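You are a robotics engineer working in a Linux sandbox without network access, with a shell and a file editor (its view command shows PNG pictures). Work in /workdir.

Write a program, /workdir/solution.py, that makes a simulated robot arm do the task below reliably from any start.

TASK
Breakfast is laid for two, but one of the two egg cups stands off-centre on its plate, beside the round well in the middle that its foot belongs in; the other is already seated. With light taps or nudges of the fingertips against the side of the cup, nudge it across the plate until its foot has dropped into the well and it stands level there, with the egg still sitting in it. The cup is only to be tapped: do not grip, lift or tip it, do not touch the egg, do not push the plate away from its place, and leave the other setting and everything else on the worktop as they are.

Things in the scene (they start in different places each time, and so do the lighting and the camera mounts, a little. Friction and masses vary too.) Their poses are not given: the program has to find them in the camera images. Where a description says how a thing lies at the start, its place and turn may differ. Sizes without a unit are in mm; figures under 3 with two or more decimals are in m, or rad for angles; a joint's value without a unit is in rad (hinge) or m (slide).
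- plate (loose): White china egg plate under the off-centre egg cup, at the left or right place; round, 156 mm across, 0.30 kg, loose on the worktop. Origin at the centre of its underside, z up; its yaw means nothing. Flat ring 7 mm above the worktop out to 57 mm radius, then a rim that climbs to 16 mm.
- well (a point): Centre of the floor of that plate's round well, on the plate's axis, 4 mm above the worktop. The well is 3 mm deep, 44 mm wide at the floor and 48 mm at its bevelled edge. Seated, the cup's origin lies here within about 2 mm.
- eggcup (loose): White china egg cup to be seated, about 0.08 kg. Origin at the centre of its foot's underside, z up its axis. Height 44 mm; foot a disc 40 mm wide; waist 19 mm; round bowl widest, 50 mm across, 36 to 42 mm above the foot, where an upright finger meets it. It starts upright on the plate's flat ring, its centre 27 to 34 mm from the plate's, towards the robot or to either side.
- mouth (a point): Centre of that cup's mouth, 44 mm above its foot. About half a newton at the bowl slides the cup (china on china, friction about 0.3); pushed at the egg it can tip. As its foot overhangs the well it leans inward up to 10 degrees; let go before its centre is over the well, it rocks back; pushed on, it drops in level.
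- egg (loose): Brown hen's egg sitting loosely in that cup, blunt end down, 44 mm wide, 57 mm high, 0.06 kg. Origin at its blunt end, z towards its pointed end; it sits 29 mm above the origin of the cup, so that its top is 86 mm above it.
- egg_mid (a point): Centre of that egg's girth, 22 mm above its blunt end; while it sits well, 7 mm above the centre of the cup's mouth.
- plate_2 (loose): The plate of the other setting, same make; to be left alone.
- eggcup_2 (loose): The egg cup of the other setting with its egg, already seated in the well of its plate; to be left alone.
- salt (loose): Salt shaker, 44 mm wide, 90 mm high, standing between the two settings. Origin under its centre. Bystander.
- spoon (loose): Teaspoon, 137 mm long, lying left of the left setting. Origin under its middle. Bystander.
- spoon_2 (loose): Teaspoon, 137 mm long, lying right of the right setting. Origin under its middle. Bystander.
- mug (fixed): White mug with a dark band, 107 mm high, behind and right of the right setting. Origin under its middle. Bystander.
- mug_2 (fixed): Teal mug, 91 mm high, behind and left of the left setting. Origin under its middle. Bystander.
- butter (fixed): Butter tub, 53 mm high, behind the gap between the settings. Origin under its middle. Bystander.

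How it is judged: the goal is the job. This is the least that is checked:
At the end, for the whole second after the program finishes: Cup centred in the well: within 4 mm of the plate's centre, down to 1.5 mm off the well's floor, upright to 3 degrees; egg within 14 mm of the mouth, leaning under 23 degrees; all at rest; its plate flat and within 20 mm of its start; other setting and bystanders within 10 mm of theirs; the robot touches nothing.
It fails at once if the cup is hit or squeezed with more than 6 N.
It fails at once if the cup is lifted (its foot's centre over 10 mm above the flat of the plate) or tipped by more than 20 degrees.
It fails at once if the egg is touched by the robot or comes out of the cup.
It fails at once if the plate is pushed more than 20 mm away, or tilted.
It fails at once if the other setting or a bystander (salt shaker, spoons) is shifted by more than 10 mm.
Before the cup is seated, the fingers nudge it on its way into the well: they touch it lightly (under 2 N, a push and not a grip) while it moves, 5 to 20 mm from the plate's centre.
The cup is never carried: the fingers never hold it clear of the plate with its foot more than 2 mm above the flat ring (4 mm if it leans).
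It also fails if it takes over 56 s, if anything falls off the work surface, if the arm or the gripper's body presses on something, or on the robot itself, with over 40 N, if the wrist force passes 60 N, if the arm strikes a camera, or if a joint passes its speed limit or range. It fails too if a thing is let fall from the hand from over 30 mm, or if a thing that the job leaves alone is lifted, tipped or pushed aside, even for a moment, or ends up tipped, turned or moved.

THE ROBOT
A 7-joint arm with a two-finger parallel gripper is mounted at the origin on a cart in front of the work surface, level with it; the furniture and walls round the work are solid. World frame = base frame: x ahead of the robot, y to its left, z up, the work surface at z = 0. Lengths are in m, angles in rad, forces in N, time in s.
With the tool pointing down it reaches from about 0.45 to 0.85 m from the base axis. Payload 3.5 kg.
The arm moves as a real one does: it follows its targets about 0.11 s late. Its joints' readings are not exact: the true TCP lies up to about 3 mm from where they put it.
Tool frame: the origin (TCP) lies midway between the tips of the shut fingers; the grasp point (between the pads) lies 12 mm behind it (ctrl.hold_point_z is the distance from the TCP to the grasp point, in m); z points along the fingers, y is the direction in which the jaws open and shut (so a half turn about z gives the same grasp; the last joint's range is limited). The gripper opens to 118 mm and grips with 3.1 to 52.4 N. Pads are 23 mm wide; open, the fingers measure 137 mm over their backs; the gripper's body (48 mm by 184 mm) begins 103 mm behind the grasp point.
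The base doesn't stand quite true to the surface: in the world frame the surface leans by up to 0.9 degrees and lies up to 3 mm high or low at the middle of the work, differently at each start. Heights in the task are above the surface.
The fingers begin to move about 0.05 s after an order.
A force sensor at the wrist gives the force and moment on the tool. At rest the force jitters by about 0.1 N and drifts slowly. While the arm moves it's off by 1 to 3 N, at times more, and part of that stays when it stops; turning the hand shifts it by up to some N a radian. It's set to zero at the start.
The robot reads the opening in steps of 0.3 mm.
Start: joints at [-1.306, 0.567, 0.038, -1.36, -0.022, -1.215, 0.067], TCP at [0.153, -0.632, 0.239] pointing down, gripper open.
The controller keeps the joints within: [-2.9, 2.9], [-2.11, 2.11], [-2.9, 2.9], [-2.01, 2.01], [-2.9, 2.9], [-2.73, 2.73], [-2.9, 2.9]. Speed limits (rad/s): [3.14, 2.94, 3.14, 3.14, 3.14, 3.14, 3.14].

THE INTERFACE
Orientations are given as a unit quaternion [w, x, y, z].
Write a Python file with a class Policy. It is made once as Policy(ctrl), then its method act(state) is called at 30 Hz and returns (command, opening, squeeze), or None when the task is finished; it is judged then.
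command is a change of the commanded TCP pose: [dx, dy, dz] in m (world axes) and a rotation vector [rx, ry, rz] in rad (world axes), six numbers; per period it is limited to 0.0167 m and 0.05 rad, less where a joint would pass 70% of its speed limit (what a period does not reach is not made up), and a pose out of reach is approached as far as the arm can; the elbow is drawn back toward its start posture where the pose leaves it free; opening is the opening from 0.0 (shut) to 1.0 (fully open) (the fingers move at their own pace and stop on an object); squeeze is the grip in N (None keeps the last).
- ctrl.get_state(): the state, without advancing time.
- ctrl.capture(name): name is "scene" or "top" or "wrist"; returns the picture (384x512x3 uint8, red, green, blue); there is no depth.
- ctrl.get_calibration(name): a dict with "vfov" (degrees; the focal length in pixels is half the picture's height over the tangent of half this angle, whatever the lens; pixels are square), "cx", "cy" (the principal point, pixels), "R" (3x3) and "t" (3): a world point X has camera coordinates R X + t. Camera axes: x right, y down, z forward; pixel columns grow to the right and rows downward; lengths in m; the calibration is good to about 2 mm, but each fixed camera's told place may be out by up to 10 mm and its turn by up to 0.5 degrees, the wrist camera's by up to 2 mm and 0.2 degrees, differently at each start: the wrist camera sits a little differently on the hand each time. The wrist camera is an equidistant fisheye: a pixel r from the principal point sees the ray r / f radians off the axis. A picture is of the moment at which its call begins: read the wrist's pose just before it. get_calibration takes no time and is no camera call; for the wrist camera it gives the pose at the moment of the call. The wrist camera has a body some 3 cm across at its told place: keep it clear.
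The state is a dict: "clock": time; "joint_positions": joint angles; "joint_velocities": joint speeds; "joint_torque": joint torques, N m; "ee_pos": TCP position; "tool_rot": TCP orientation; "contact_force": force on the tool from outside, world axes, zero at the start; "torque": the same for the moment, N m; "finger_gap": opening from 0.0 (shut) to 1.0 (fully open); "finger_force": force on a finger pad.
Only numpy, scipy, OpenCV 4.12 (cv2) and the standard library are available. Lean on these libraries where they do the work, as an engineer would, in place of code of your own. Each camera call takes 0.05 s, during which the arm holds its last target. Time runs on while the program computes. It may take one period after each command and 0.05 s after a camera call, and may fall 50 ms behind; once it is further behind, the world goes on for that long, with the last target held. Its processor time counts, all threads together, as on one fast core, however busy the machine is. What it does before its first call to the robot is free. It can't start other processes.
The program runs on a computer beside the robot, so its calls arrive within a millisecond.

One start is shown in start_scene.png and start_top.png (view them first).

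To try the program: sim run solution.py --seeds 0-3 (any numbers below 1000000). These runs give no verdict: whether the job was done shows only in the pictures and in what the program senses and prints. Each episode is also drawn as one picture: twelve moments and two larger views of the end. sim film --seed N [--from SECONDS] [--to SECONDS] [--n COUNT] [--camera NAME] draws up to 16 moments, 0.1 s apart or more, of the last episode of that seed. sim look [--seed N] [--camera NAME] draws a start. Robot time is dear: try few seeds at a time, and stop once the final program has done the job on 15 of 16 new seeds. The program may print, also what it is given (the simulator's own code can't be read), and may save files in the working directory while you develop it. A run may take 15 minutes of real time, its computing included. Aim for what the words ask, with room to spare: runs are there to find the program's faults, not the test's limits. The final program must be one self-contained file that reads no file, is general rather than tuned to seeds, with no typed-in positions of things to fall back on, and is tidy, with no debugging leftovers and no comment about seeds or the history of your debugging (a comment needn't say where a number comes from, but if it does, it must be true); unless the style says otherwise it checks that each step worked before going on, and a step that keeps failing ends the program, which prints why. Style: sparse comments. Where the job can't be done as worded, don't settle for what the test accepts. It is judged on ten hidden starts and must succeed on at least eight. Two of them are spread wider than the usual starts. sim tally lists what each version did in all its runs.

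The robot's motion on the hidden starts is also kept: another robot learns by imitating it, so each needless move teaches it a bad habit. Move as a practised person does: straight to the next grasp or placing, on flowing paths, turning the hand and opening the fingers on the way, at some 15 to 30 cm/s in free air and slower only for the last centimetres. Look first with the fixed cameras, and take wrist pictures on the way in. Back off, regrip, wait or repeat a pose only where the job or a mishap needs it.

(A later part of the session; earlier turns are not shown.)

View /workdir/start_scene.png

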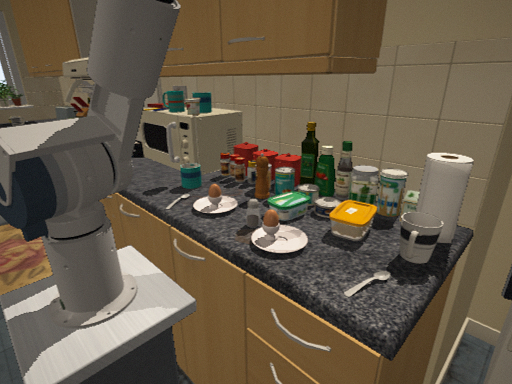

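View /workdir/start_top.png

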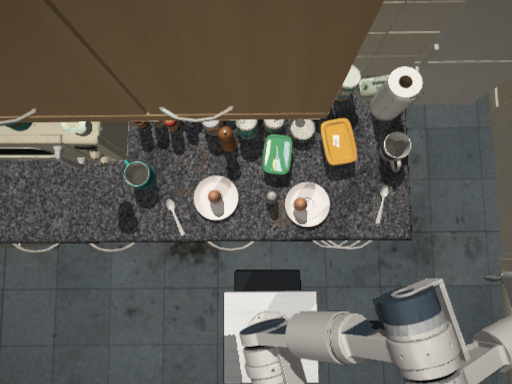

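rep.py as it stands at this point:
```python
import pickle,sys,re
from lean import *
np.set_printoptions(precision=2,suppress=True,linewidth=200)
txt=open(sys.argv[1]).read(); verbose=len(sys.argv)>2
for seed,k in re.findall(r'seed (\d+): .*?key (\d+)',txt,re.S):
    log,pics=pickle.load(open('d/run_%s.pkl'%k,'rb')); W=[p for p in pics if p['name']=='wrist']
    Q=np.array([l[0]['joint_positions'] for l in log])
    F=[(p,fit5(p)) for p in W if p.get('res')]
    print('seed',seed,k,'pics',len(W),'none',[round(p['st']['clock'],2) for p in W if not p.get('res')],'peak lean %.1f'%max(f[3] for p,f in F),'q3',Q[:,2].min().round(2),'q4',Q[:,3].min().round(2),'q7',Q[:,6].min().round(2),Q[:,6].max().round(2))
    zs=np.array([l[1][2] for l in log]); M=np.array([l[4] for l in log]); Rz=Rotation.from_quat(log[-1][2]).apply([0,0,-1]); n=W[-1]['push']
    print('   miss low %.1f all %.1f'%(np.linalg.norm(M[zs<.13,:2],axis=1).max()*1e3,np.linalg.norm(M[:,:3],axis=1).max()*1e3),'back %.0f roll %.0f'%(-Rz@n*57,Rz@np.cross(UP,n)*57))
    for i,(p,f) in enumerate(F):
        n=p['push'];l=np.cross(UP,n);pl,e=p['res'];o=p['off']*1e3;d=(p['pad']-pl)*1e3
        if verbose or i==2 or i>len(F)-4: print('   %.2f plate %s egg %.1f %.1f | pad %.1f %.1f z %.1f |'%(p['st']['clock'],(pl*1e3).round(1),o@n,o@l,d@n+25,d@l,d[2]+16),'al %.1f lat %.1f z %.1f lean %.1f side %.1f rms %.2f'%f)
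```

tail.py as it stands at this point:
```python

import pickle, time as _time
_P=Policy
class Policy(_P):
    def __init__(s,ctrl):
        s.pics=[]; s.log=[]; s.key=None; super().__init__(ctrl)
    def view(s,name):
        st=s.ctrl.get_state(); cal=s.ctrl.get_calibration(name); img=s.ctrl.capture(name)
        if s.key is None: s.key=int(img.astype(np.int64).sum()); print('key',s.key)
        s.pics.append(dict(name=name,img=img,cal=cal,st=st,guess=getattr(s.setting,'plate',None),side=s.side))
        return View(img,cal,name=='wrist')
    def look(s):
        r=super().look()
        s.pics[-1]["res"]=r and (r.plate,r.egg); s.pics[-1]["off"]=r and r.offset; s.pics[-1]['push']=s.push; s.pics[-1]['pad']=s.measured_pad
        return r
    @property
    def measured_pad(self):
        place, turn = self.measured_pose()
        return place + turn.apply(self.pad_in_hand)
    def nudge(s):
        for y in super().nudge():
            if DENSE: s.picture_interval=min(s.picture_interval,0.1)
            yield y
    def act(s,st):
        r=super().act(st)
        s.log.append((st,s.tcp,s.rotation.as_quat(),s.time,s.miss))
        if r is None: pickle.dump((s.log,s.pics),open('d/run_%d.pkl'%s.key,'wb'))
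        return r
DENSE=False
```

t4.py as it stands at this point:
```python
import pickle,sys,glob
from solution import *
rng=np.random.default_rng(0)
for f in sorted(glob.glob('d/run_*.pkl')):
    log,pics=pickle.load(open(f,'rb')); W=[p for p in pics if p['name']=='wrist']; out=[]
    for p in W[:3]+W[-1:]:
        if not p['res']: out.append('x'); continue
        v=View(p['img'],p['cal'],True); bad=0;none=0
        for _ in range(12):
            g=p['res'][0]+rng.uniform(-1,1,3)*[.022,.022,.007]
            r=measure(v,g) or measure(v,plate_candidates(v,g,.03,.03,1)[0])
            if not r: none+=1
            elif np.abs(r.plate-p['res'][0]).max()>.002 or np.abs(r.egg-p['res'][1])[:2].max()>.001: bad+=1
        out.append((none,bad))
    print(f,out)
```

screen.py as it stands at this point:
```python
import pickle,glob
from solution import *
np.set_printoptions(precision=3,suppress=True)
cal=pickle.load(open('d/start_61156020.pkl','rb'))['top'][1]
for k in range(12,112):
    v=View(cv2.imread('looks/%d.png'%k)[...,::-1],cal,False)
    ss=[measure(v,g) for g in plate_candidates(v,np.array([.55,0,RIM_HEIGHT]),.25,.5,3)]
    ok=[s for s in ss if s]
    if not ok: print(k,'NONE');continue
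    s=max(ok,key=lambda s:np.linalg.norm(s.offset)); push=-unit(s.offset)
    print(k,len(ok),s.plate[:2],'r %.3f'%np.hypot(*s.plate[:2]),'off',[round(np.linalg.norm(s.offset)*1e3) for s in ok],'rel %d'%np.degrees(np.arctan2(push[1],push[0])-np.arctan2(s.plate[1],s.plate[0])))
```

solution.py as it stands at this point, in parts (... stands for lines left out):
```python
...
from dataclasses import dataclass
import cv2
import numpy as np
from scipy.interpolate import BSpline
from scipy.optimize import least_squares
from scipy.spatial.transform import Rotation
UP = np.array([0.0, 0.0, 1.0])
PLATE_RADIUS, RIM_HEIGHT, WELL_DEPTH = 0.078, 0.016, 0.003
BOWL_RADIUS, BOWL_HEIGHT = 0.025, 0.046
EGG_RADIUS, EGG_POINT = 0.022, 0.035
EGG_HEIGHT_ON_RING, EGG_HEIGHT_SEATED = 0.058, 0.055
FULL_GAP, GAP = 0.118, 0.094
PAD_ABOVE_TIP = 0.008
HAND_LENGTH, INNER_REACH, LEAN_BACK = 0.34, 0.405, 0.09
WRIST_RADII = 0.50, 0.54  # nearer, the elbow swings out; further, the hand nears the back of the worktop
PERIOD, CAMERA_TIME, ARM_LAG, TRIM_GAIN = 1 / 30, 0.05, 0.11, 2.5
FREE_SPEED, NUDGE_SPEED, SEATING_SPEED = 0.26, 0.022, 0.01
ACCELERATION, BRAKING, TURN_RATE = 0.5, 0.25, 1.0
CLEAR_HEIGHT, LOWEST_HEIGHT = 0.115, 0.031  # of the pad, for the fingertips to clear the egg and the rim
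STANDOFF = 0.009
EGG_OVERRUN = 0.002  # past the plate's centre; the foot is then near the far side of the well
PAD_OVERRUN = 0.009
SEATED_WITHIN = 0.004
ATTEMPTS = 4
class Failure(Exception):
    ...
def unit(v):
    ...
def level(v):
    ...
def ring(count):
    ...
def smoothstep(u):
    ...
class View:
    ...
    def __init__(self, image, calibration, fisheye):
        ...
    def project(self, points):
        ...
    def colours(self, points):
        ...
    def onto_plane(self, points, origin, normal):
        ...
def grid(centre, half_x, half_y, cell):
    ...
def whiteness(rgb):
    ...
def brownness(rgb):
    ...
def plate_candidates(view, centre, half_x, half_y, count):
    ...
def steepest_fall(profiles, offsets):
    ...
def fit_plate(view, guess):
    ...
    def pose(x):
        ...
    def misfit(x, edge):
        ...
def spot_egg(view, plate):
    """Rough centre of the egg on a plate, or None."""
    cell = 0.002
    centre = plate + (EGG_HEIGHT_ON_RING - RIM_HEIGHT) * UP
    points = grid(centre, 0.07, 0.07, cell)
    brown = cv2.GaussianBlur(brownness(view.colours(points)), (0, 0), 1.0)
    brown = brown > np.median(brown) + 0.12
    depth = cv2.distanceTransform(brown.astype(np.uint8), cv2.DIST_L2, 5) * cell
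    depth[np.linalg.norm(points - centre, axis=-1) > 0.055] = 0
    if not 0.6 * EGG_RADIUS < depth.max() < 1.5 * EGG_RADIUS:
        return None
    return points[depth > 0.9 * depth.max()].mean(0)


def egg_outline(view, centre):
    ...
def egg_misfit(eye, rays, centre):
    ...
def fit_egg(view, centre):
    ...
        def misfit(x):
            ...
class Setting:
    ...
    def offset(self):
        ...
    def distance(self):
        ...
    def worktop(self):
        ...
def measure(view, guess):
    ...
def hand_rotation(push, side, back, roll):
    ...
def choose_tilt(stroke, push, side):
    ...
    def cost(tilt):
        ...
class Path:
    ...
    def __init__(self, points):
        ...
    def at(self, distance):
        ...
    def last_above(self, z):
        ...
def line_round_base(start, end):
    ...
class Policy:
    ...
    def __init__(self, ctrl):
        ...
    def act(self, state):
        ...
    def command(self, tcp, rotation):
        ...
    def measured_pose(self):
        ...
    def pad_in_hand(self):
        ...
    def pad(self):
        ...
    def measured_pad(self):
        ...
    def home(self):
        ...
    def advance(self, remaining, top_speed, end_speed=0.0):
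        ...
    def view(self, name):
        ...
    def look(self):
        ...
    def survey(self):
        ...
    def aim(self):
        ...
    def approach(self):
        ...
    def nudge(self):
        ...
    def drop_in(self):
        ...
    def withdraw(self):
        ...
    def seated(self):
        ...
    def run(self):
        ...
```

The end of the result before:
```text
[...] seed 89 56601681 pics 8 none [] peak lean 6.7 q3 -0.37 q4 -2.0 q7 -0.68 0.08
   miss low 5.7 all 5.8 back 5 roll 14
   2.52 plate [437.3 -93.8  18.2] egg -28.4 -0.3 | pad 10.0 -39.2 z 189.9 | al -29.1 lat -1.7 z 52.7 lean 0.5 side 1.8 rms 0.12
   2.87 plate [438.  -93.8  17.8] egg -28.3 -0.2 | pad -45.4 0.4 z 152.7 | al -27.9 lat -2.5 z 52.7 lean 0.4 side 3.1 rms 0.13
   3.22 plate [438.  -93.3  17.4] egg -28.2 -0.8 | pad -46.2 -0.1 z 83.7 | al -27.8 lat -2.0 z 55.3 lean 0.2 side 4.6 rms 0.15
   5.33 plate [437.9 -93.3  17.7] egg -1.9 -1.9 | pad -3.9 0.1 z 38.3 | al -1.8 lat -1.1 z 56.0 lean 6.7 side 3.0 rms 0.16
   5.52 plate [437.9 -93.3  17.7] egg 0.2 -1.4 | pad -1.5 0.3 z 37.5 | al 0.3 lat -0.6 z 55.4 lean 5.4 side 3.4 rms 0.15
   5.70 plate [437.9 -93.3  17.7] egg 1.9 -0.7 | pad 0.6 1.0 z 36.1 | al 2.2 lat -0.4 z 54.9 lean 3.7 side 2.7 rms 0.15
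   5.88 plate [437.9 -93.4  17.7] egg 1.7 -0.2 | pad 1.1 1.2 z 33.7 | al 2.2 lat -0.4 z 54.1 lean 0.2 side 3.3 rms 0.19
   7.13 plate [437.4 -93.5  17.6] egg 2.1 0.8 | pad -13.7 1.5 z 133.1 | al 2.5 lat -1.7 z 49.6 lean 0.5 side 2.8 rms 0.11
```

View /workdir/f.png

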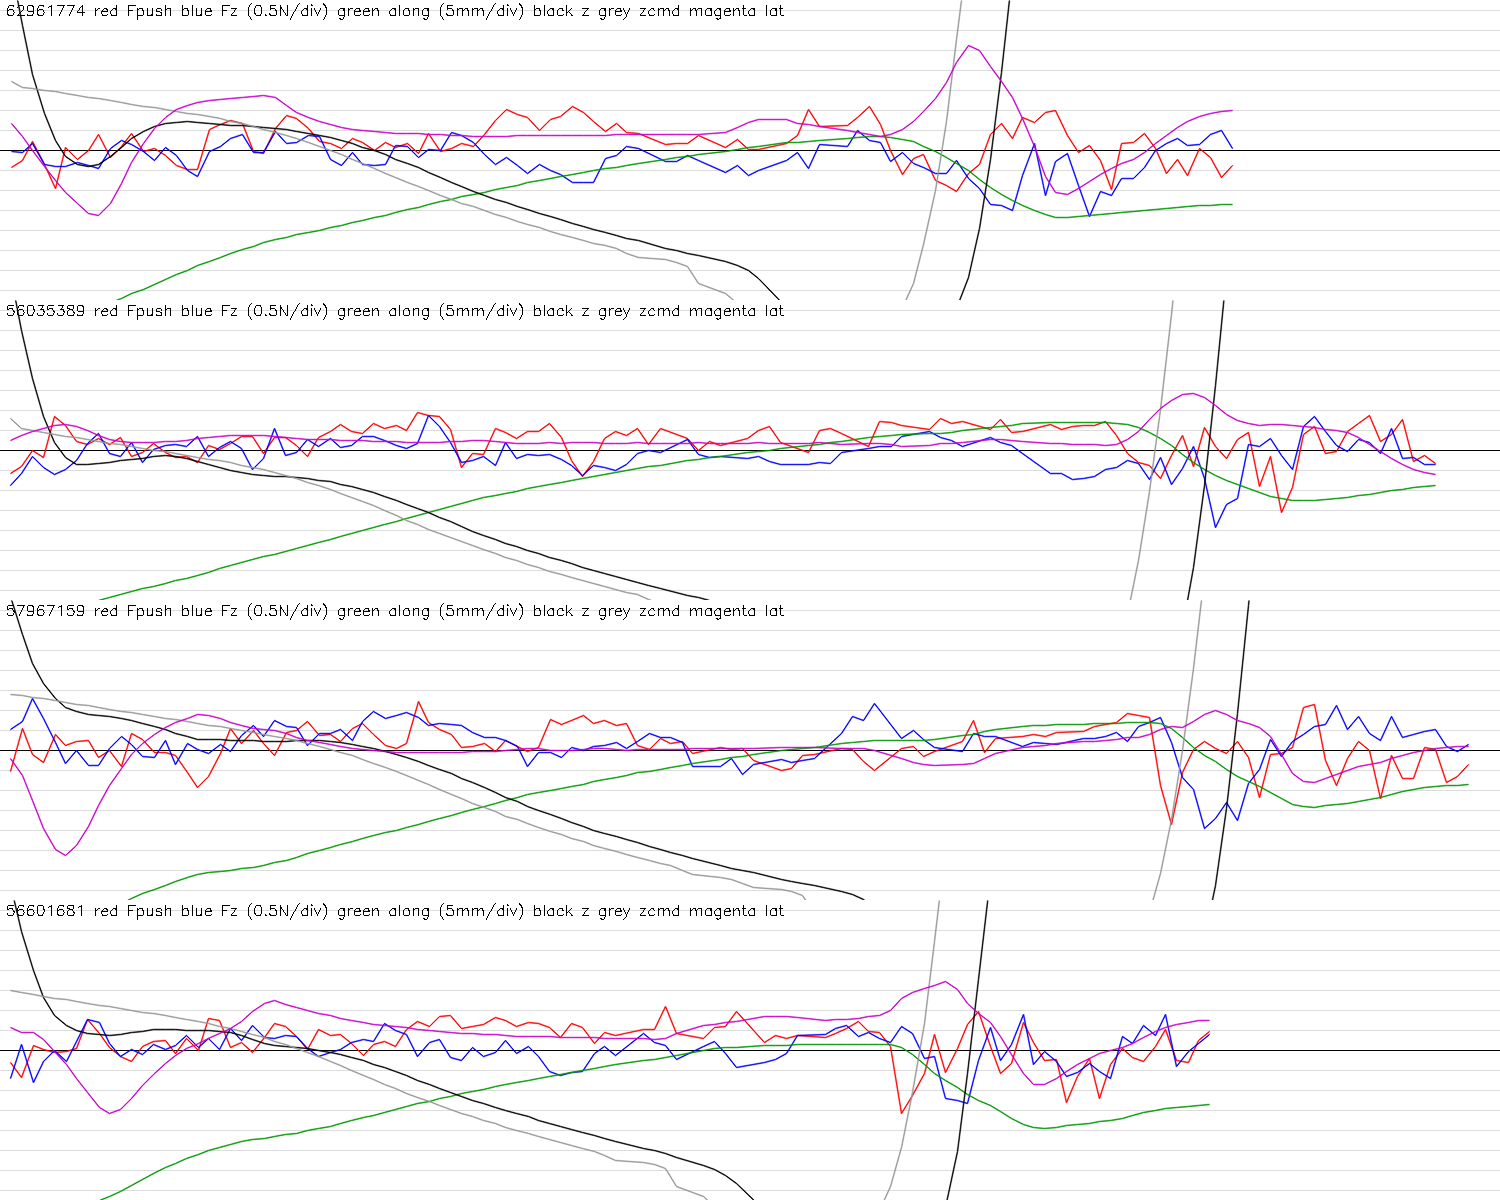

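```bash
cd /workdir; python3 - <<'E'
import pickle
from solution import *
L=[]
for k,idx in ((57967159,(5,6,9)),(56035389,(6,7,9)),(56601681,(4,5,6))):
    log,pics=pickle.load(open('d/run_%d.pkl'%k,'rb')); W=[p for p in pics if p['name']=='wrist']
    for i in idx:
        p=W[i]; v=View(p['img'],p['cal'],True); st=p['st']; R=Rotation.from_quat(st['tool_rot'],scalar_first=True)
        y=-p['side']*st['finger_gap']*.059
        c=v.project(p['res'][1]-.015*p['push']).astype(int); o=c-60
        im=cv2.resize(p['img'][o[1]:o[1]+120,o[0]:o[0]+120],None,fx=5,fy=5,interpolation=cv2.INTER_CUBIC)
        im=np.clip(255*(im/255.)**.6,0,255).astype(np.uint8)
        Q=st['ee_pos']+R.apply([[.0115,y,-.05],[.0115,y,0],[-.0115,y,0],[-.0115,y,-.05]])
        cv2.polylines(im,[((v.project(Q)-o+.5)*5).astype(np.int32)],False,(255,0,0),1,cv2.LINE_AA)
        cv2.putText(im,'%d %.2f'%(k,st['clock']),(5,20),0,.6,(0,0,255),2); L.append(im)
cv2.imwrite('w.png',np.vstack([np.hstack(L[i:i+3]) for i in (0,3,6)])[...,::-1])
E
```

View /workdir/w.png

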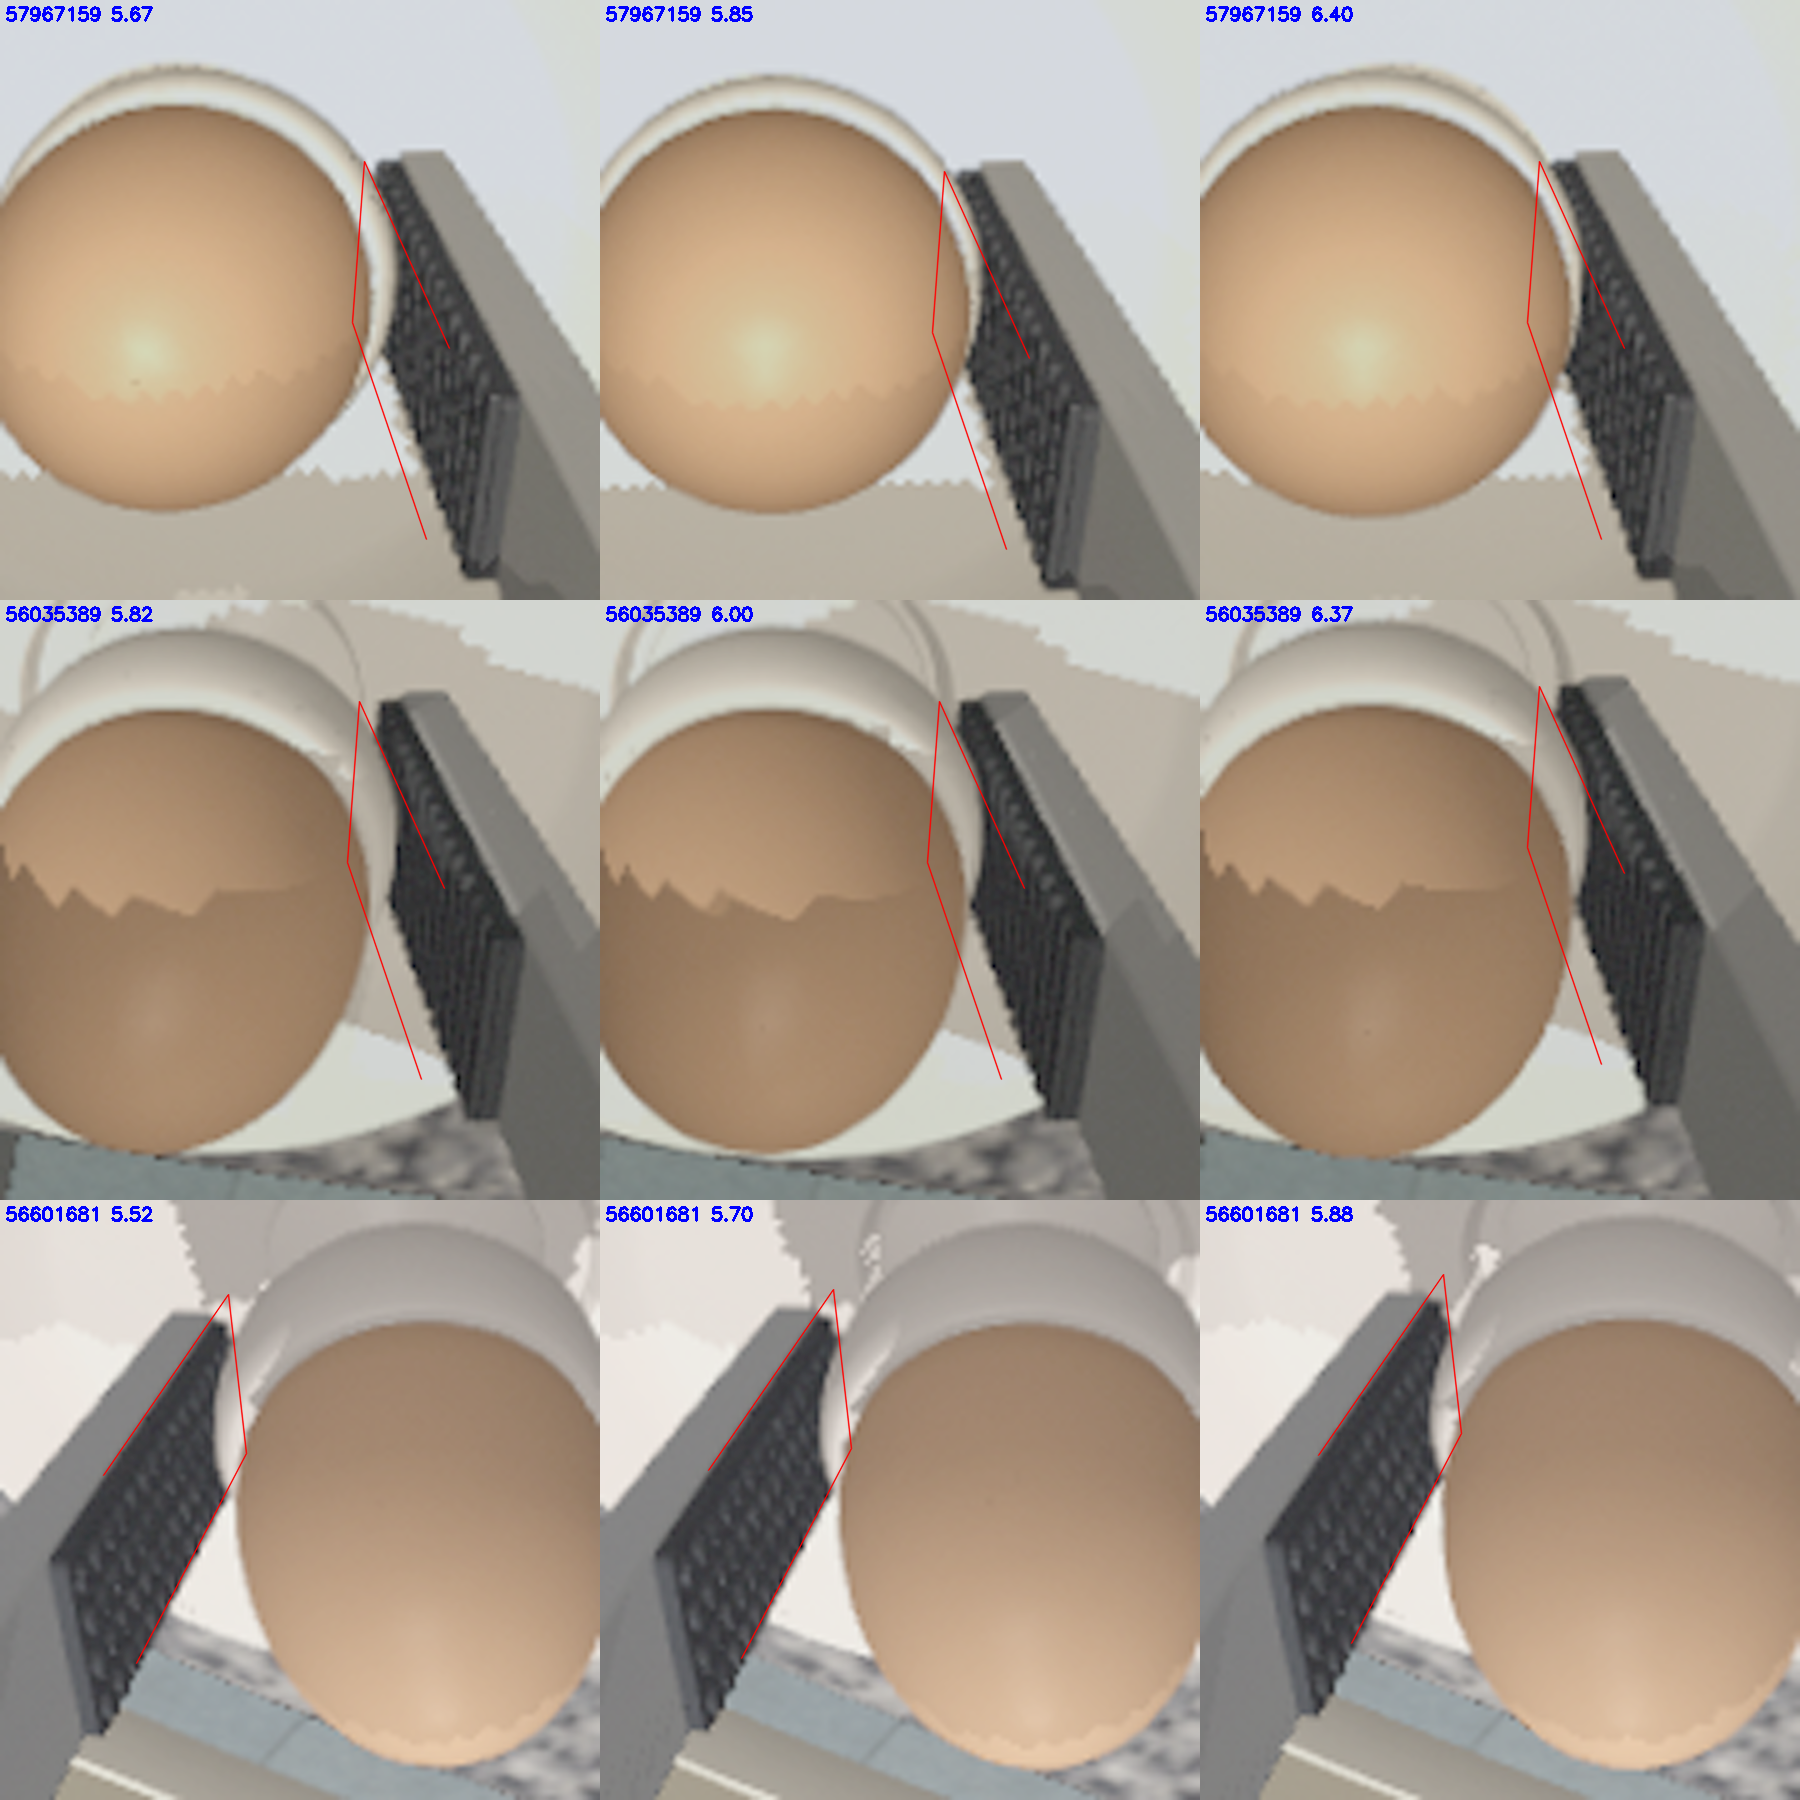

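```bash
cd /workdir; python3 -m pyflakes solution.py 2>/dev/null; awk 'length>116' solution.py; sim run solution.py --seeds 2000-2015 | tee final.txt
```

```text
seed 2000: ran (8.28 s)
  peaks (forces smoothed over 0.04 s; joint_speed as a share of its limit): {'wrist_N': 1.53, 'joint_speed': 0.2}
  printed:
    Stopped: the wrist camera does not find the plate and its egg after the nudge.
seed 2001: ran (8.33 s)
  peaks (forces smoothed over 0.04 s; joint_speed as a share of its limit): {'wrist_N': 1.42, 'joint_speed': 0.19}
  printed:
    Cup seated; its egg is 1.8 mm from the plate's centre.
seed 2002: ran (8.93 s)
  peaks (forces smoothed over 0.04 s; joint_speed as a share of its limit): {'wrist_N': 1.51, 'joint_speed': 0.39}
  printed:
    Cup seated; its egg is 2.2 mm from the plate's centre.
seed 2003: ran (8.68 s)
  peaks (forces smoothed over 0.04 s; joint_speed as a share of its limit): {'wrist_N': 1.69, 'joint_speed': 0.19}
  printed:
    Cup seated; its egg is 2.2 mm from the plate's centre.
seed 2004: ran (8.83 s, 0.05 s of it while the program computed)
  peaks (forces smoothed over 0.04 s; joint_speed as a share of its limit): {'wrist_N': 1.82, 'joint_speed': 0.2}
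  printed:
    Cup seated; its egg is 2.7 mm from the plate's centre.
seed 2005: ran (10.2 s, 0.05 s of it while the program computed)
  peaks (forces smoothed over 0.04 s; joint_speed as a share of its limit): {'wrist_N': 1.85, 'joint_speed': 0.2}
  printed:
    Cup seated; its egg is 1.9 mm from the plate's centre.
seed 2006: ran (10.4 s)
  peaks (forces smoothed over 0.04 s; joint_speed as a share of its limit): {'wrist_N': 1.68, 'joint_speed': 0.22}
  printed:
    Cup seated; its egg is 2.2 mm from the plate's centre.
seed 2007: ran (8.22 s)
  peaks (forces smoothed over 0.04 s; joint_speed as a share of its limit): {'wrist_N': 1.5, 'joint_speed': 0.2}
  printed:
    Cup seated; its egg is 2.4 mm from the plate's centre.
seed 2008: ran (8.47 s)
  peaks (forces smoothed over 0.04 s; joint_speed as a share of its limit): {'wrist_N': 2.1, 'joint_speed': 0.24}
  printed:
    Cup seated; its egg is 2.2 mm from the plate's centre.
seed 2009: ran (10.25 s)
  peaks (forces smoothed over 0.04 s; joint_speed as a share of its limit): {'wrist_N': 1.63, 'joint_speed': 0.25}
  printed:
    Cup seated; its egg is 0.9 mm from the plate's centre.
seed 2010: ran (9.57 s)
  peaks (forces smoothed over 0.04 s; joint_speed as a share of its limit): {'wrist_N': 1.43, 'joint_speed': 0.19}
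  printed:
    Cup seated; its egg is 2.4 mm from the plate's centre.
seed 2011: ran (9.03 s)
  peaks (forces smoothed over 0.04 s; joint_speed as a share of its limit): {'wrist_N': 1.73, 'joint_speed': 0.46}
  printed:
    Cup seated; its egg is 2.7 mm from the plate's centre.
seed 2012: ran (10.45 s)
  peaks (forces smoothed over 0.04 s; joint_speed as a share of its limit): {'wrist_N': 1.44, 'joint_speed': 0.21}
  printed:
    Cup seated; its egg is 2.1 mm from the plate's centre.
seed 2013: ran (8.42 s)
  peaks (forces smoothed over 0.04 s; joint_speed as a share of its limit): {'wrist_N': 1.73, 'joint_speed': 0.2}
  printed:
    Cup seated; its egg is 1.9 mm from the plate's centre.
seed 2014: ran (10.2 s)
  peaks (forces smoothed over 0.04 s; joint_speed as a share of its limit): {'wrist_N': 1.69, 'joint_speed': 0.41}
  printed:
    Cup seated; its egg is 2.7 mm from the plate's centre.
seed 2015: ran (8.63 s)
  peaks (forces smoothed over 0.04 s; joint_speed as a share of its limit): {'wrist_N': 1.74, 'joint_speed': 0.2}
  printed:
    Cup seated; its egg is 2.1 mm from the plate's centre.
seed 2000 drawn, picture: /workdir/pics/film_62_2000.png
seed 2001 drawn, picture: /workdir/pics/film_62_2001.png
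seed 2002 drawn, picture: /workdir/pics/film_62_2002.png
seed 2003 drawn, picture: /workdir/pics/film_62_2003.png
seed 2004 drawn, picture: /workdir/pics/film_62_2004.png
seed 2005 drawn, picture: /workdir/pics/film_62_2005.png
seed 2006 drawn, picture: /workdir/pics/film_62_2006.png
seed 2007 drawn, picture: /workdir/pics/film_62_2007.png
seed 2008 drawn, picture: /workdir/pics/film_62_2008.png
seed 2009 drawn, picture: /workdir/pics/film_62_2009.png
seed 2010 drawn, picture: /workdir/pics/film_62_2010.png
seed 2011 drawn, picture: /workdir/pics/film_62_2011.png
seed 2012 drawn, picture: /workdir/pics/film_62_2012.png
seed 2013 drawn, picture: /workdir/pics/film_62_2013.png
seed 2014 drawn, picture: /workdir/pics/film_62_2014.png
seed 2015 drawn, picture: /workdir/pics/film_62_2015.png
16 run
```

```bash
cd /workdir; python3 - <<'E'
import cv2,numpy as np
L=[]
for s in range(2000,2016):
    im=cv2.imread('pics/film_62_%d.png'%s)[675:1125,:600][110:335,190:415]
    im=cv2.resize(im,None,fx=2,fy=2,interpolation=cv2.INTER_CUBIC); cv2.putText(im,str(s),(5,22),0,.7,(0,255,255),2); L.append(im)
cv2.imwrite('w.png',np.vstack([np.hstack(L[i:i+4]) for i in range(0,16,4)]))
E
```

View /workdir/pics/film_62_2000.png

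View /workdir/w.png

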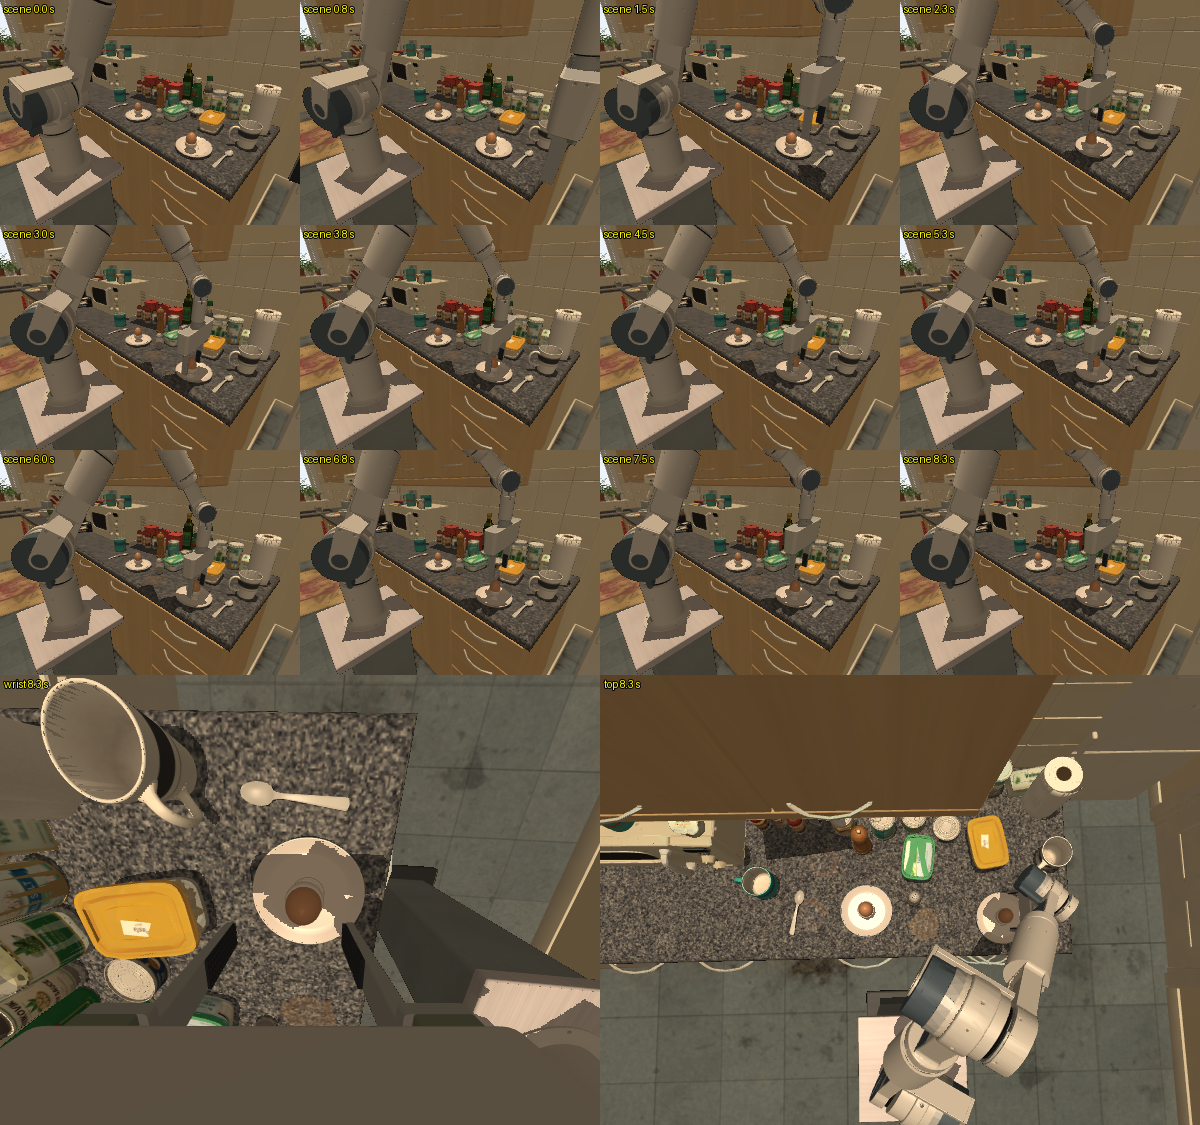

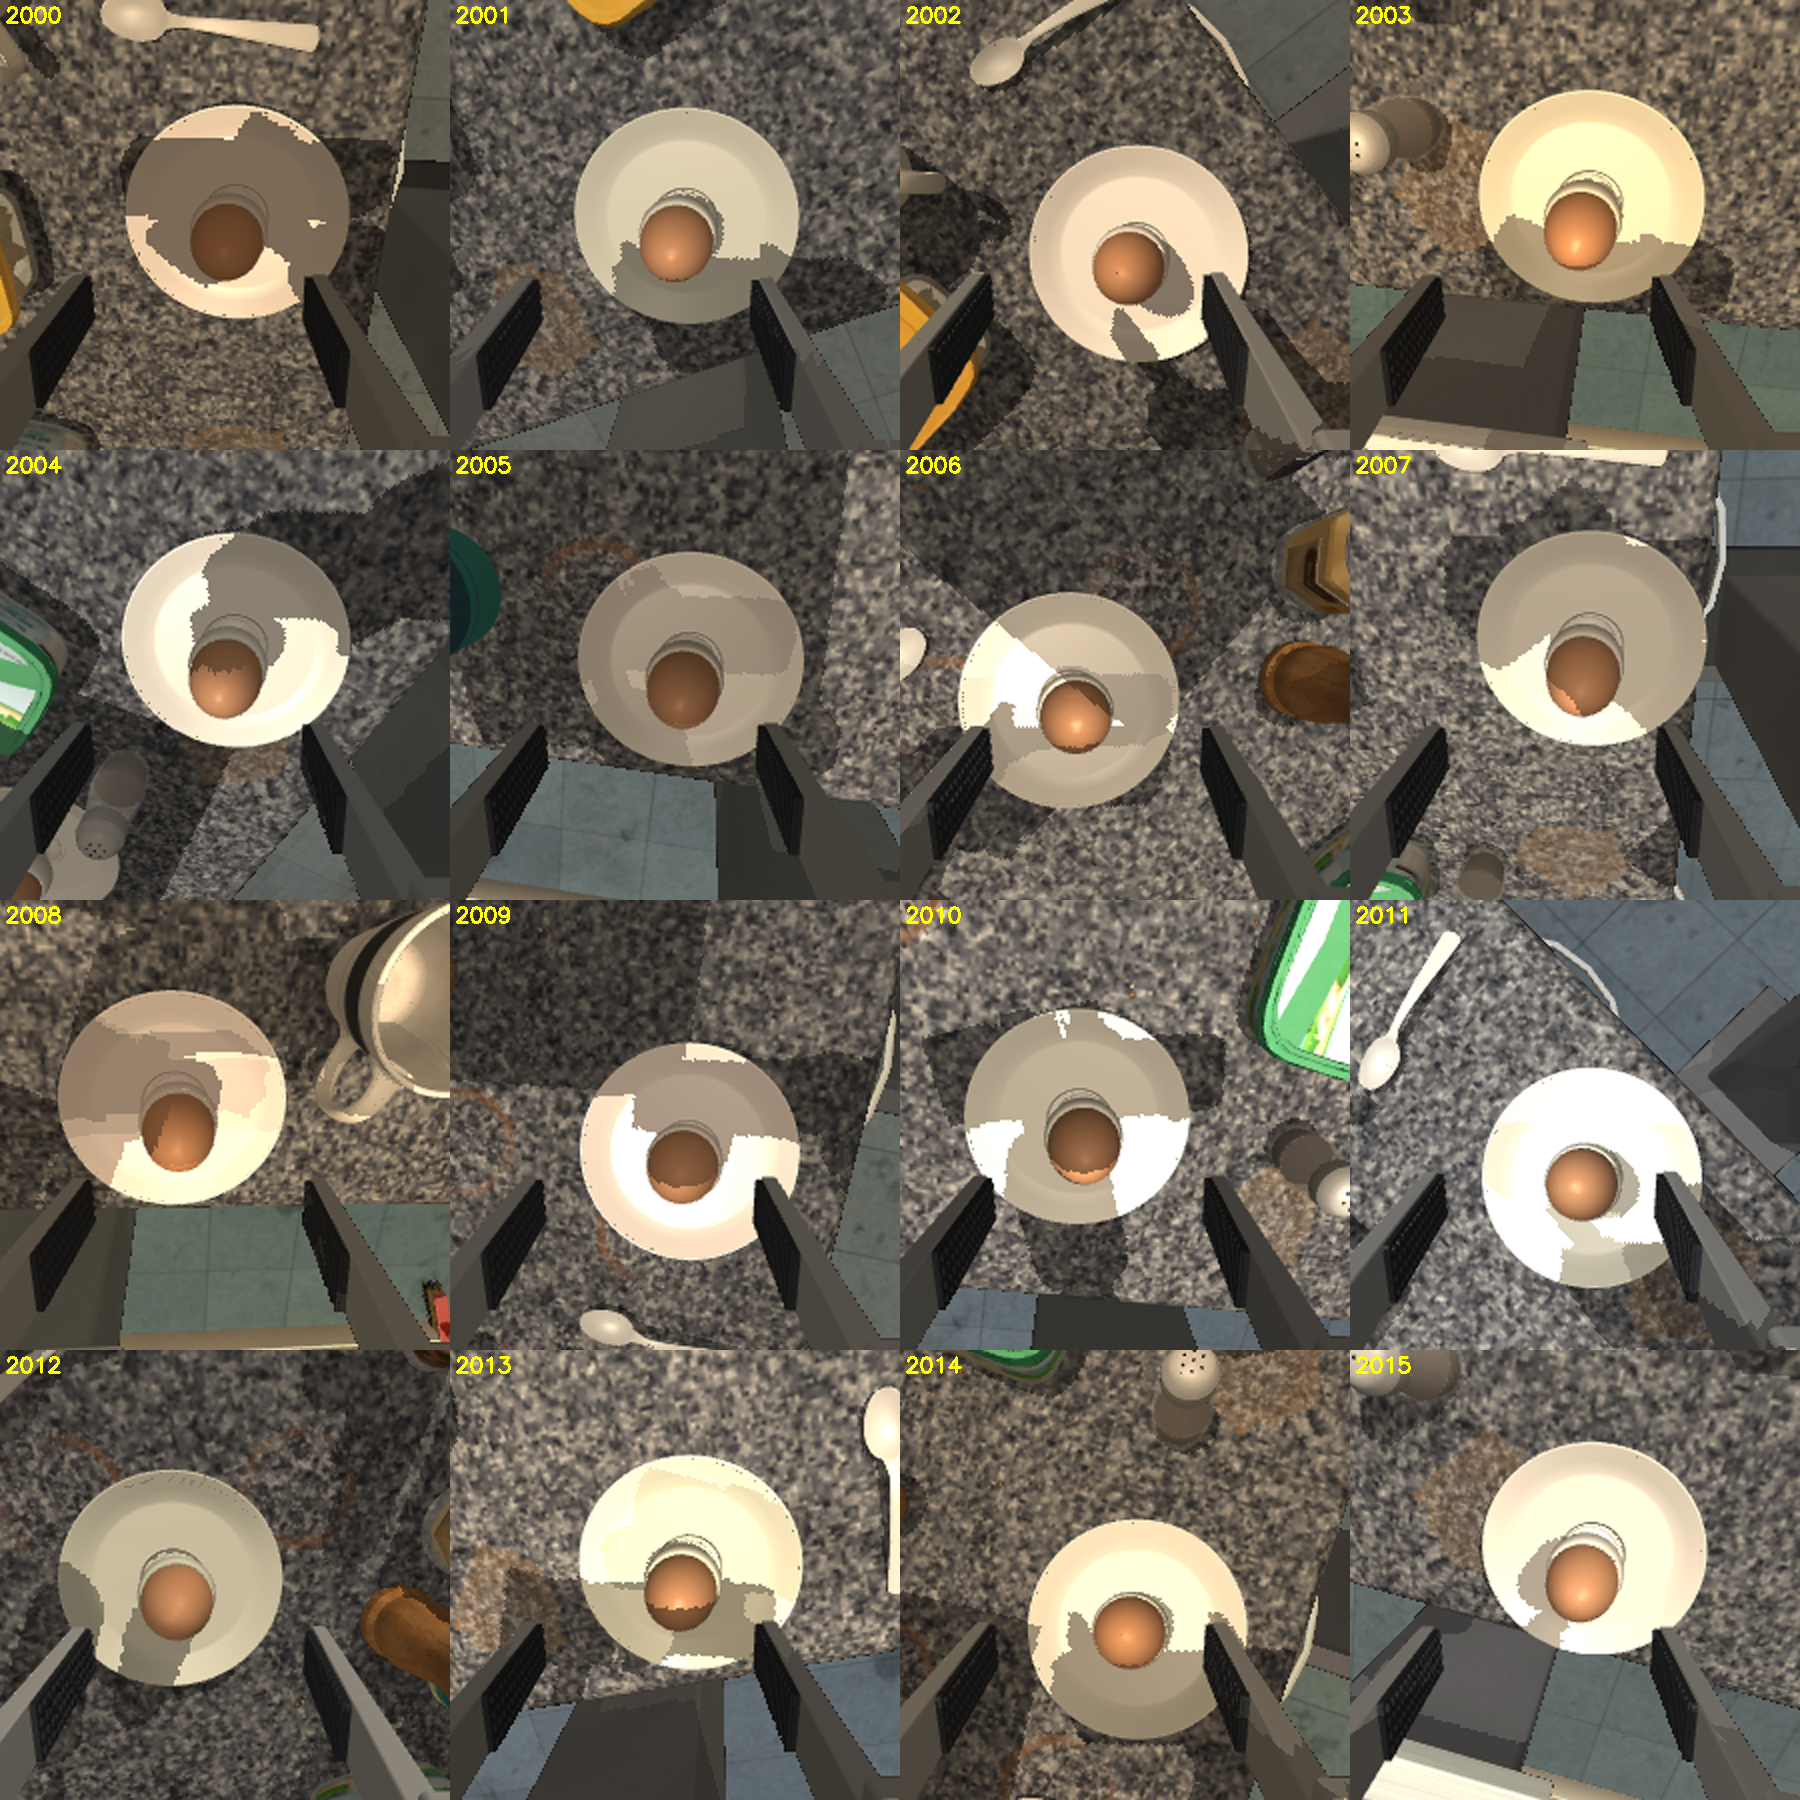

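```bash
cd /workdir; cat solution.py tail.py > dbg.py; sim run dbg.py --seeds 2000 | tee out.txt; python3 rep.py out.txt v; k=$(grep -o 'key [0-9]*' out.txt | cut -d' ' -f2); python3 - $k <<'E'
import pickle,sys
from solution import *
import solution
ls=solution.least_squares; last=[]
def spy(*a,**k):
    r=ls(*a,**k); last.append(r); return r
solution.least_squares=spy
log,pics=pickle.load(open('d/run_%s.pkl'%sys.argv[1],'rb')); W=[p for p in pics if p['name']=='wrist'];L=[]
for i,p in enumerate(W):
    v=View(p['img'],p['cal'],True); last.clear(); r=measure(v,p['guess']); print(i,r is not None,[float(round(np.mean(abs(l.fun)<1),2)) for l in last],last[2].x.round(4))
    if i>=len(W)-2:
        im=cv2.resize(p['img'][120:280,180:340],None,fx=5,fy=5,interpolation=cv2.INTER_CUBIC)
        for u,f in zip(v.project(last[2].x[:3]+ring(120)*PLATE_RADIUS),last[2].fun): cv2.circle(im,tuple(int(a*5+2) for a in u-[180,120]),2,(0,255,0) if abs(f)<1 else (255,0,0))
        L.append(im)
cv2.imwrite('w.png',np.hstack(L)[...,::-1])
E
```

View /workdir/w.png

```text
seed 2000: ran (8.28 s)
  peaks (forces smoothed over 0.04 s; joint_speed as a share of its limit): {'wrist_N': 1.53, 'joint_speed': 0.2}
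  printed:
    key 50079877
    Stopped: the wrist camera does not find the plate and its egg after the nudge.
seed 2000 drawn, picture: /workdir/pics/film_63_2000.png
1 run
seed 2000 50079877 pics 12 none [2.17, 6.83, 6.88, 6.93] peak lean 6.4 q3 -0.04 q4 -1.98 q7 0.07 0.84
   miss low 5.8 all 6.8 back 5 roll -3
   1.82 plate [ 433.2 -281.9   22.2] egg -27.2 0.6 | pad -88.4 -54.6 z 188.8 | al -26.3 lat 3.2 z 53.4 lean 0.3 side -0.5 rms 0.10
   2.52 plate [ 433.9 -281.9   22.4] egg -27.2 -0.4 | pad -44.4 1.1 z 85.1 | al -27.2 lat 0.5 z 57.1 lean 0.8 side -0.3 rms 0.15
   4.67 plate [ 433.9 -282.    22.5] egg -3.1 1.4 | pad -3.9 0.0 z 38.5 | al -3.6 lat 0.5 z 56.9 lean 6.4 side -0.7 rms 0.13
   4.85 plate [ 434.  -282.    22.5] egg -1.4 1.4 | pad -1.8 0.1 z 37.7 | al -1.8 lat 0.7 z 56.5 lean 5.6 side -0.7 rms 0.10
   5.03 plate [ 434.  -282.    22.6] egg 0.2 0.7 | pad 0.1 0.1 z 37.0 | al -0.1 lat 0.3 z 56.1 lean 4.4 side -0.4 rms 0.12
   5.22 plate [ 434.  -282.    22.6] egg 0.7 -0.0 | pad 1.1 0.3 z 35.9 | al 0.8 lat 0.5 z 54.6 lean -0.4 side -1.0 rms 0.13
   5.40 plate [ 434.  -282.    22.6] egg 0.7 0.0 | pad 1.6 1.6 z 33.5 | al 0.8 lat 0.4 z 54.8 lean -0.5 side -0.6 rms 0.12
   5.58 plate [ 434.  -282.    22.5] egg 1.9 -0.1 | pad 2.9 1.0 z 33.0 | al 2.0 lat 0.3 z 54.9 lean -0.4 side -0.8 rms 0.11
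0 True [0.92, 0.91, 0.92, 1.0, 1.0] [ 0.4332 -0.2819  0.0222 -0.0012  0.0093]
1 False [1.0, 0.99, 0.99] [ 0.4337 -0.2822  0.0222 -0.0033  0.0135]
2 True [0.95, 0.95, 0.95, 1.0, 1.0] [ 0.4339 -0.2819  0.0224 -0.0023  0.0124]
3 True [0.89, 0.89, 0.89, 0.8, 0.81] [ 4.339e-01 -2.820e-01  2.250e-02 -4.000e-04  1.080e-02]
4 True [0.9, 0.9, 0.9, 0.93, 0.89] [ 0.434  -0.282   0.0225  0.0016  0.0112]
5 True [0.91, 0.91, 0.91, 1.0, 0.96] [ 0.434  -0.282   0.0226  0.001   0.0118]
6 True [0.87, 0.87, 0.87, 1.0, 1.0] [ 4.34e-01 -2.82e-01  2.26e-02  1.00e-04  1.21e-02]
7 True [0.88, 0.88, 0.88, 1.0, 1.0] [ 4.34e-01 -2.82e-01  2.26e-02  3.00e-04  1.11e-02]
8 True [0.87, 0.87, 0.87, 1.0, 1.0] [ 0.434  -0.282   0.0225  0.0016  0.01  ]
9 False [0.95, 0.95, 0.95] [ 0.4338 -0.2823  0.0223  0.0014  0.0117]
10 False [0.95, 0.95, 0.95] [ 0.4338 -0.2823  0.0223  0.0025  0.0113]
11 False [0.95, 0.94, 0.94] [ 0.4338 -0.2823  0.0223  0.0041  0.011 ]
```

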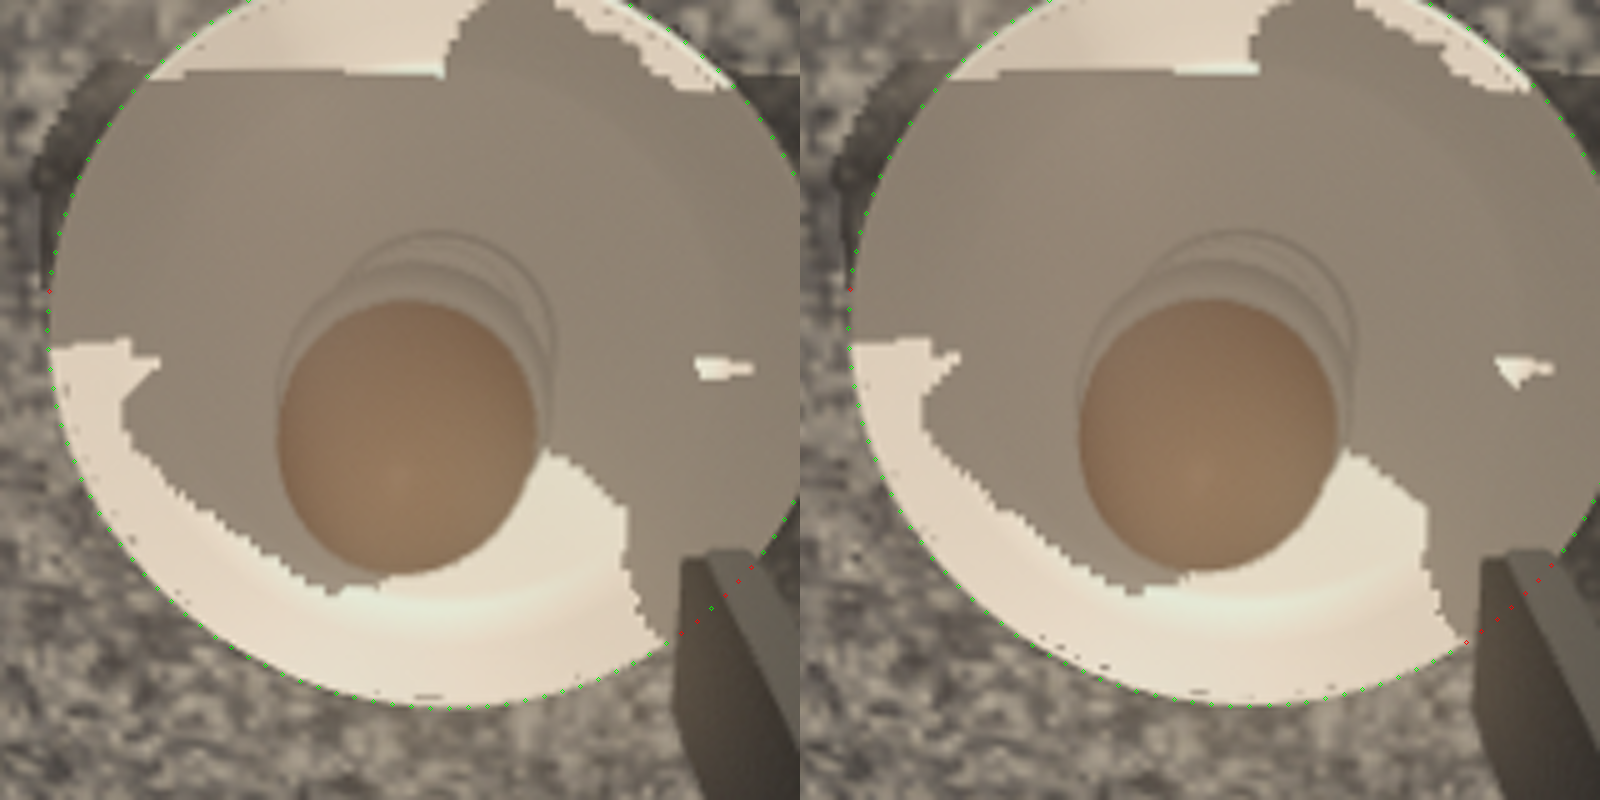

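```bash
cd /workdir; cp solution.py v4.py; python3 - <<'E'
s=open('solution.py').read()
a=s.index("    brown = cv2.GaussianBlur(brownness"); b=s.index("    if not 0.6 * EGG_RADIUS")
s=s[:a]+'''    on_plate = np.linalg.norm(points - centre, axis=-1) < 0.055
    brown = cv2.GaussianBlur(brownness(view.colours(points)), (0, 0), 1.0)
    china, shell = np.percentile(brown[on_plate], [40, 94])
    if shell - china < 0.03:
        return None
    mask = (brown > china + 0.4 * (shell - china)).astype(np.uint8)
    depth = cv2.distanceTransform(mask, cv2.DIST_L2, 5) * cell * on_plate
'''+s[b:]
open('solution.py','w').write(s)
E
cat > t8.py <<'E'
import pickle,glob,numpy as np
import solution as S, v4
rng=np.random.default_rng(0)
def haze(im,k):
    if not k: return im
    f=im.astype(float); g=f.mean(-1,keepdims=True); f=g+(f-g)*(1-.4*k); f=(f*(1-.25*k)+60*k)*[1+.04*k,1,1-.06*k]
    return np.clip(f+rng.normal(0,1.5,f.shape),0,255).astype(np.uint8)
W=[p for f in glob.glob('d/run_*.pkl') for p in pickle.load(open(f,'rb'))[1] if p['name']=='wrist']
cal=pickle.load(open('d/start_61156020.pkl','rb'))['top'][1]
import cv2
def look(M,p,k):
    v=M.View(haze(p['img'],k),p['cal'],True); return M.measure(v,p['guess']) or M.measure(v,M.plate_candidates(v,p['guess'],.03,.03,1)[0])
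ref=[look(v4,p,0) for p in W]
for k in (0,1):
  for M in (v4,S):
    R=[look(M,p,k) for p in W]; d=[np.linalg.norm(a.offset-b.offset)*1e3 for a,b in zip(R,ref) if a and b]
    c=[]
    for s in range(12,112):
        v=M.View(haze(cv2.imread('looks/%d.png'%s)[...,::-1],k),cal,False)
        o=sorted(x.distance for x in (M.measure(v,g) for g in M.plate_candidates(v,np.array([.55,0,.016]),.25,.5,3)) if x)
        c.append(len(o)==2 and o[0]<.004 and .024<o[1]<.037)
    print(k,M.__name__,'wrist none',sum(r is None for r in R),'of',len(W),'shift p99/max %.2f %.2f'%(np.percentile(d,99),max(d)),'top ok',sum(c))
E
python3 t8.py
```

```text
0 v4 wrist none 5 of 200 shift p99/max 0.00 0.00 top ok 100
0 solution wrist none 1 of 200 shift p99/max 0.14 0.35 top ok 100
Traceback (most recent call last):
  File "/workdir/t8.py", line 22, in <module>
    print(k,M.__name__,'wrist none',sum(r is None for r in R),'of',len(W),'shift p99/max %.2f %.2f'%(np.percentile(d,99),max(d)),'top ok',sum(c))
                                                                                                     ~~~~~~~~~~~~~^^^^^^
IndexError: index -1 is out of bounds for axis 0 with size 0
```

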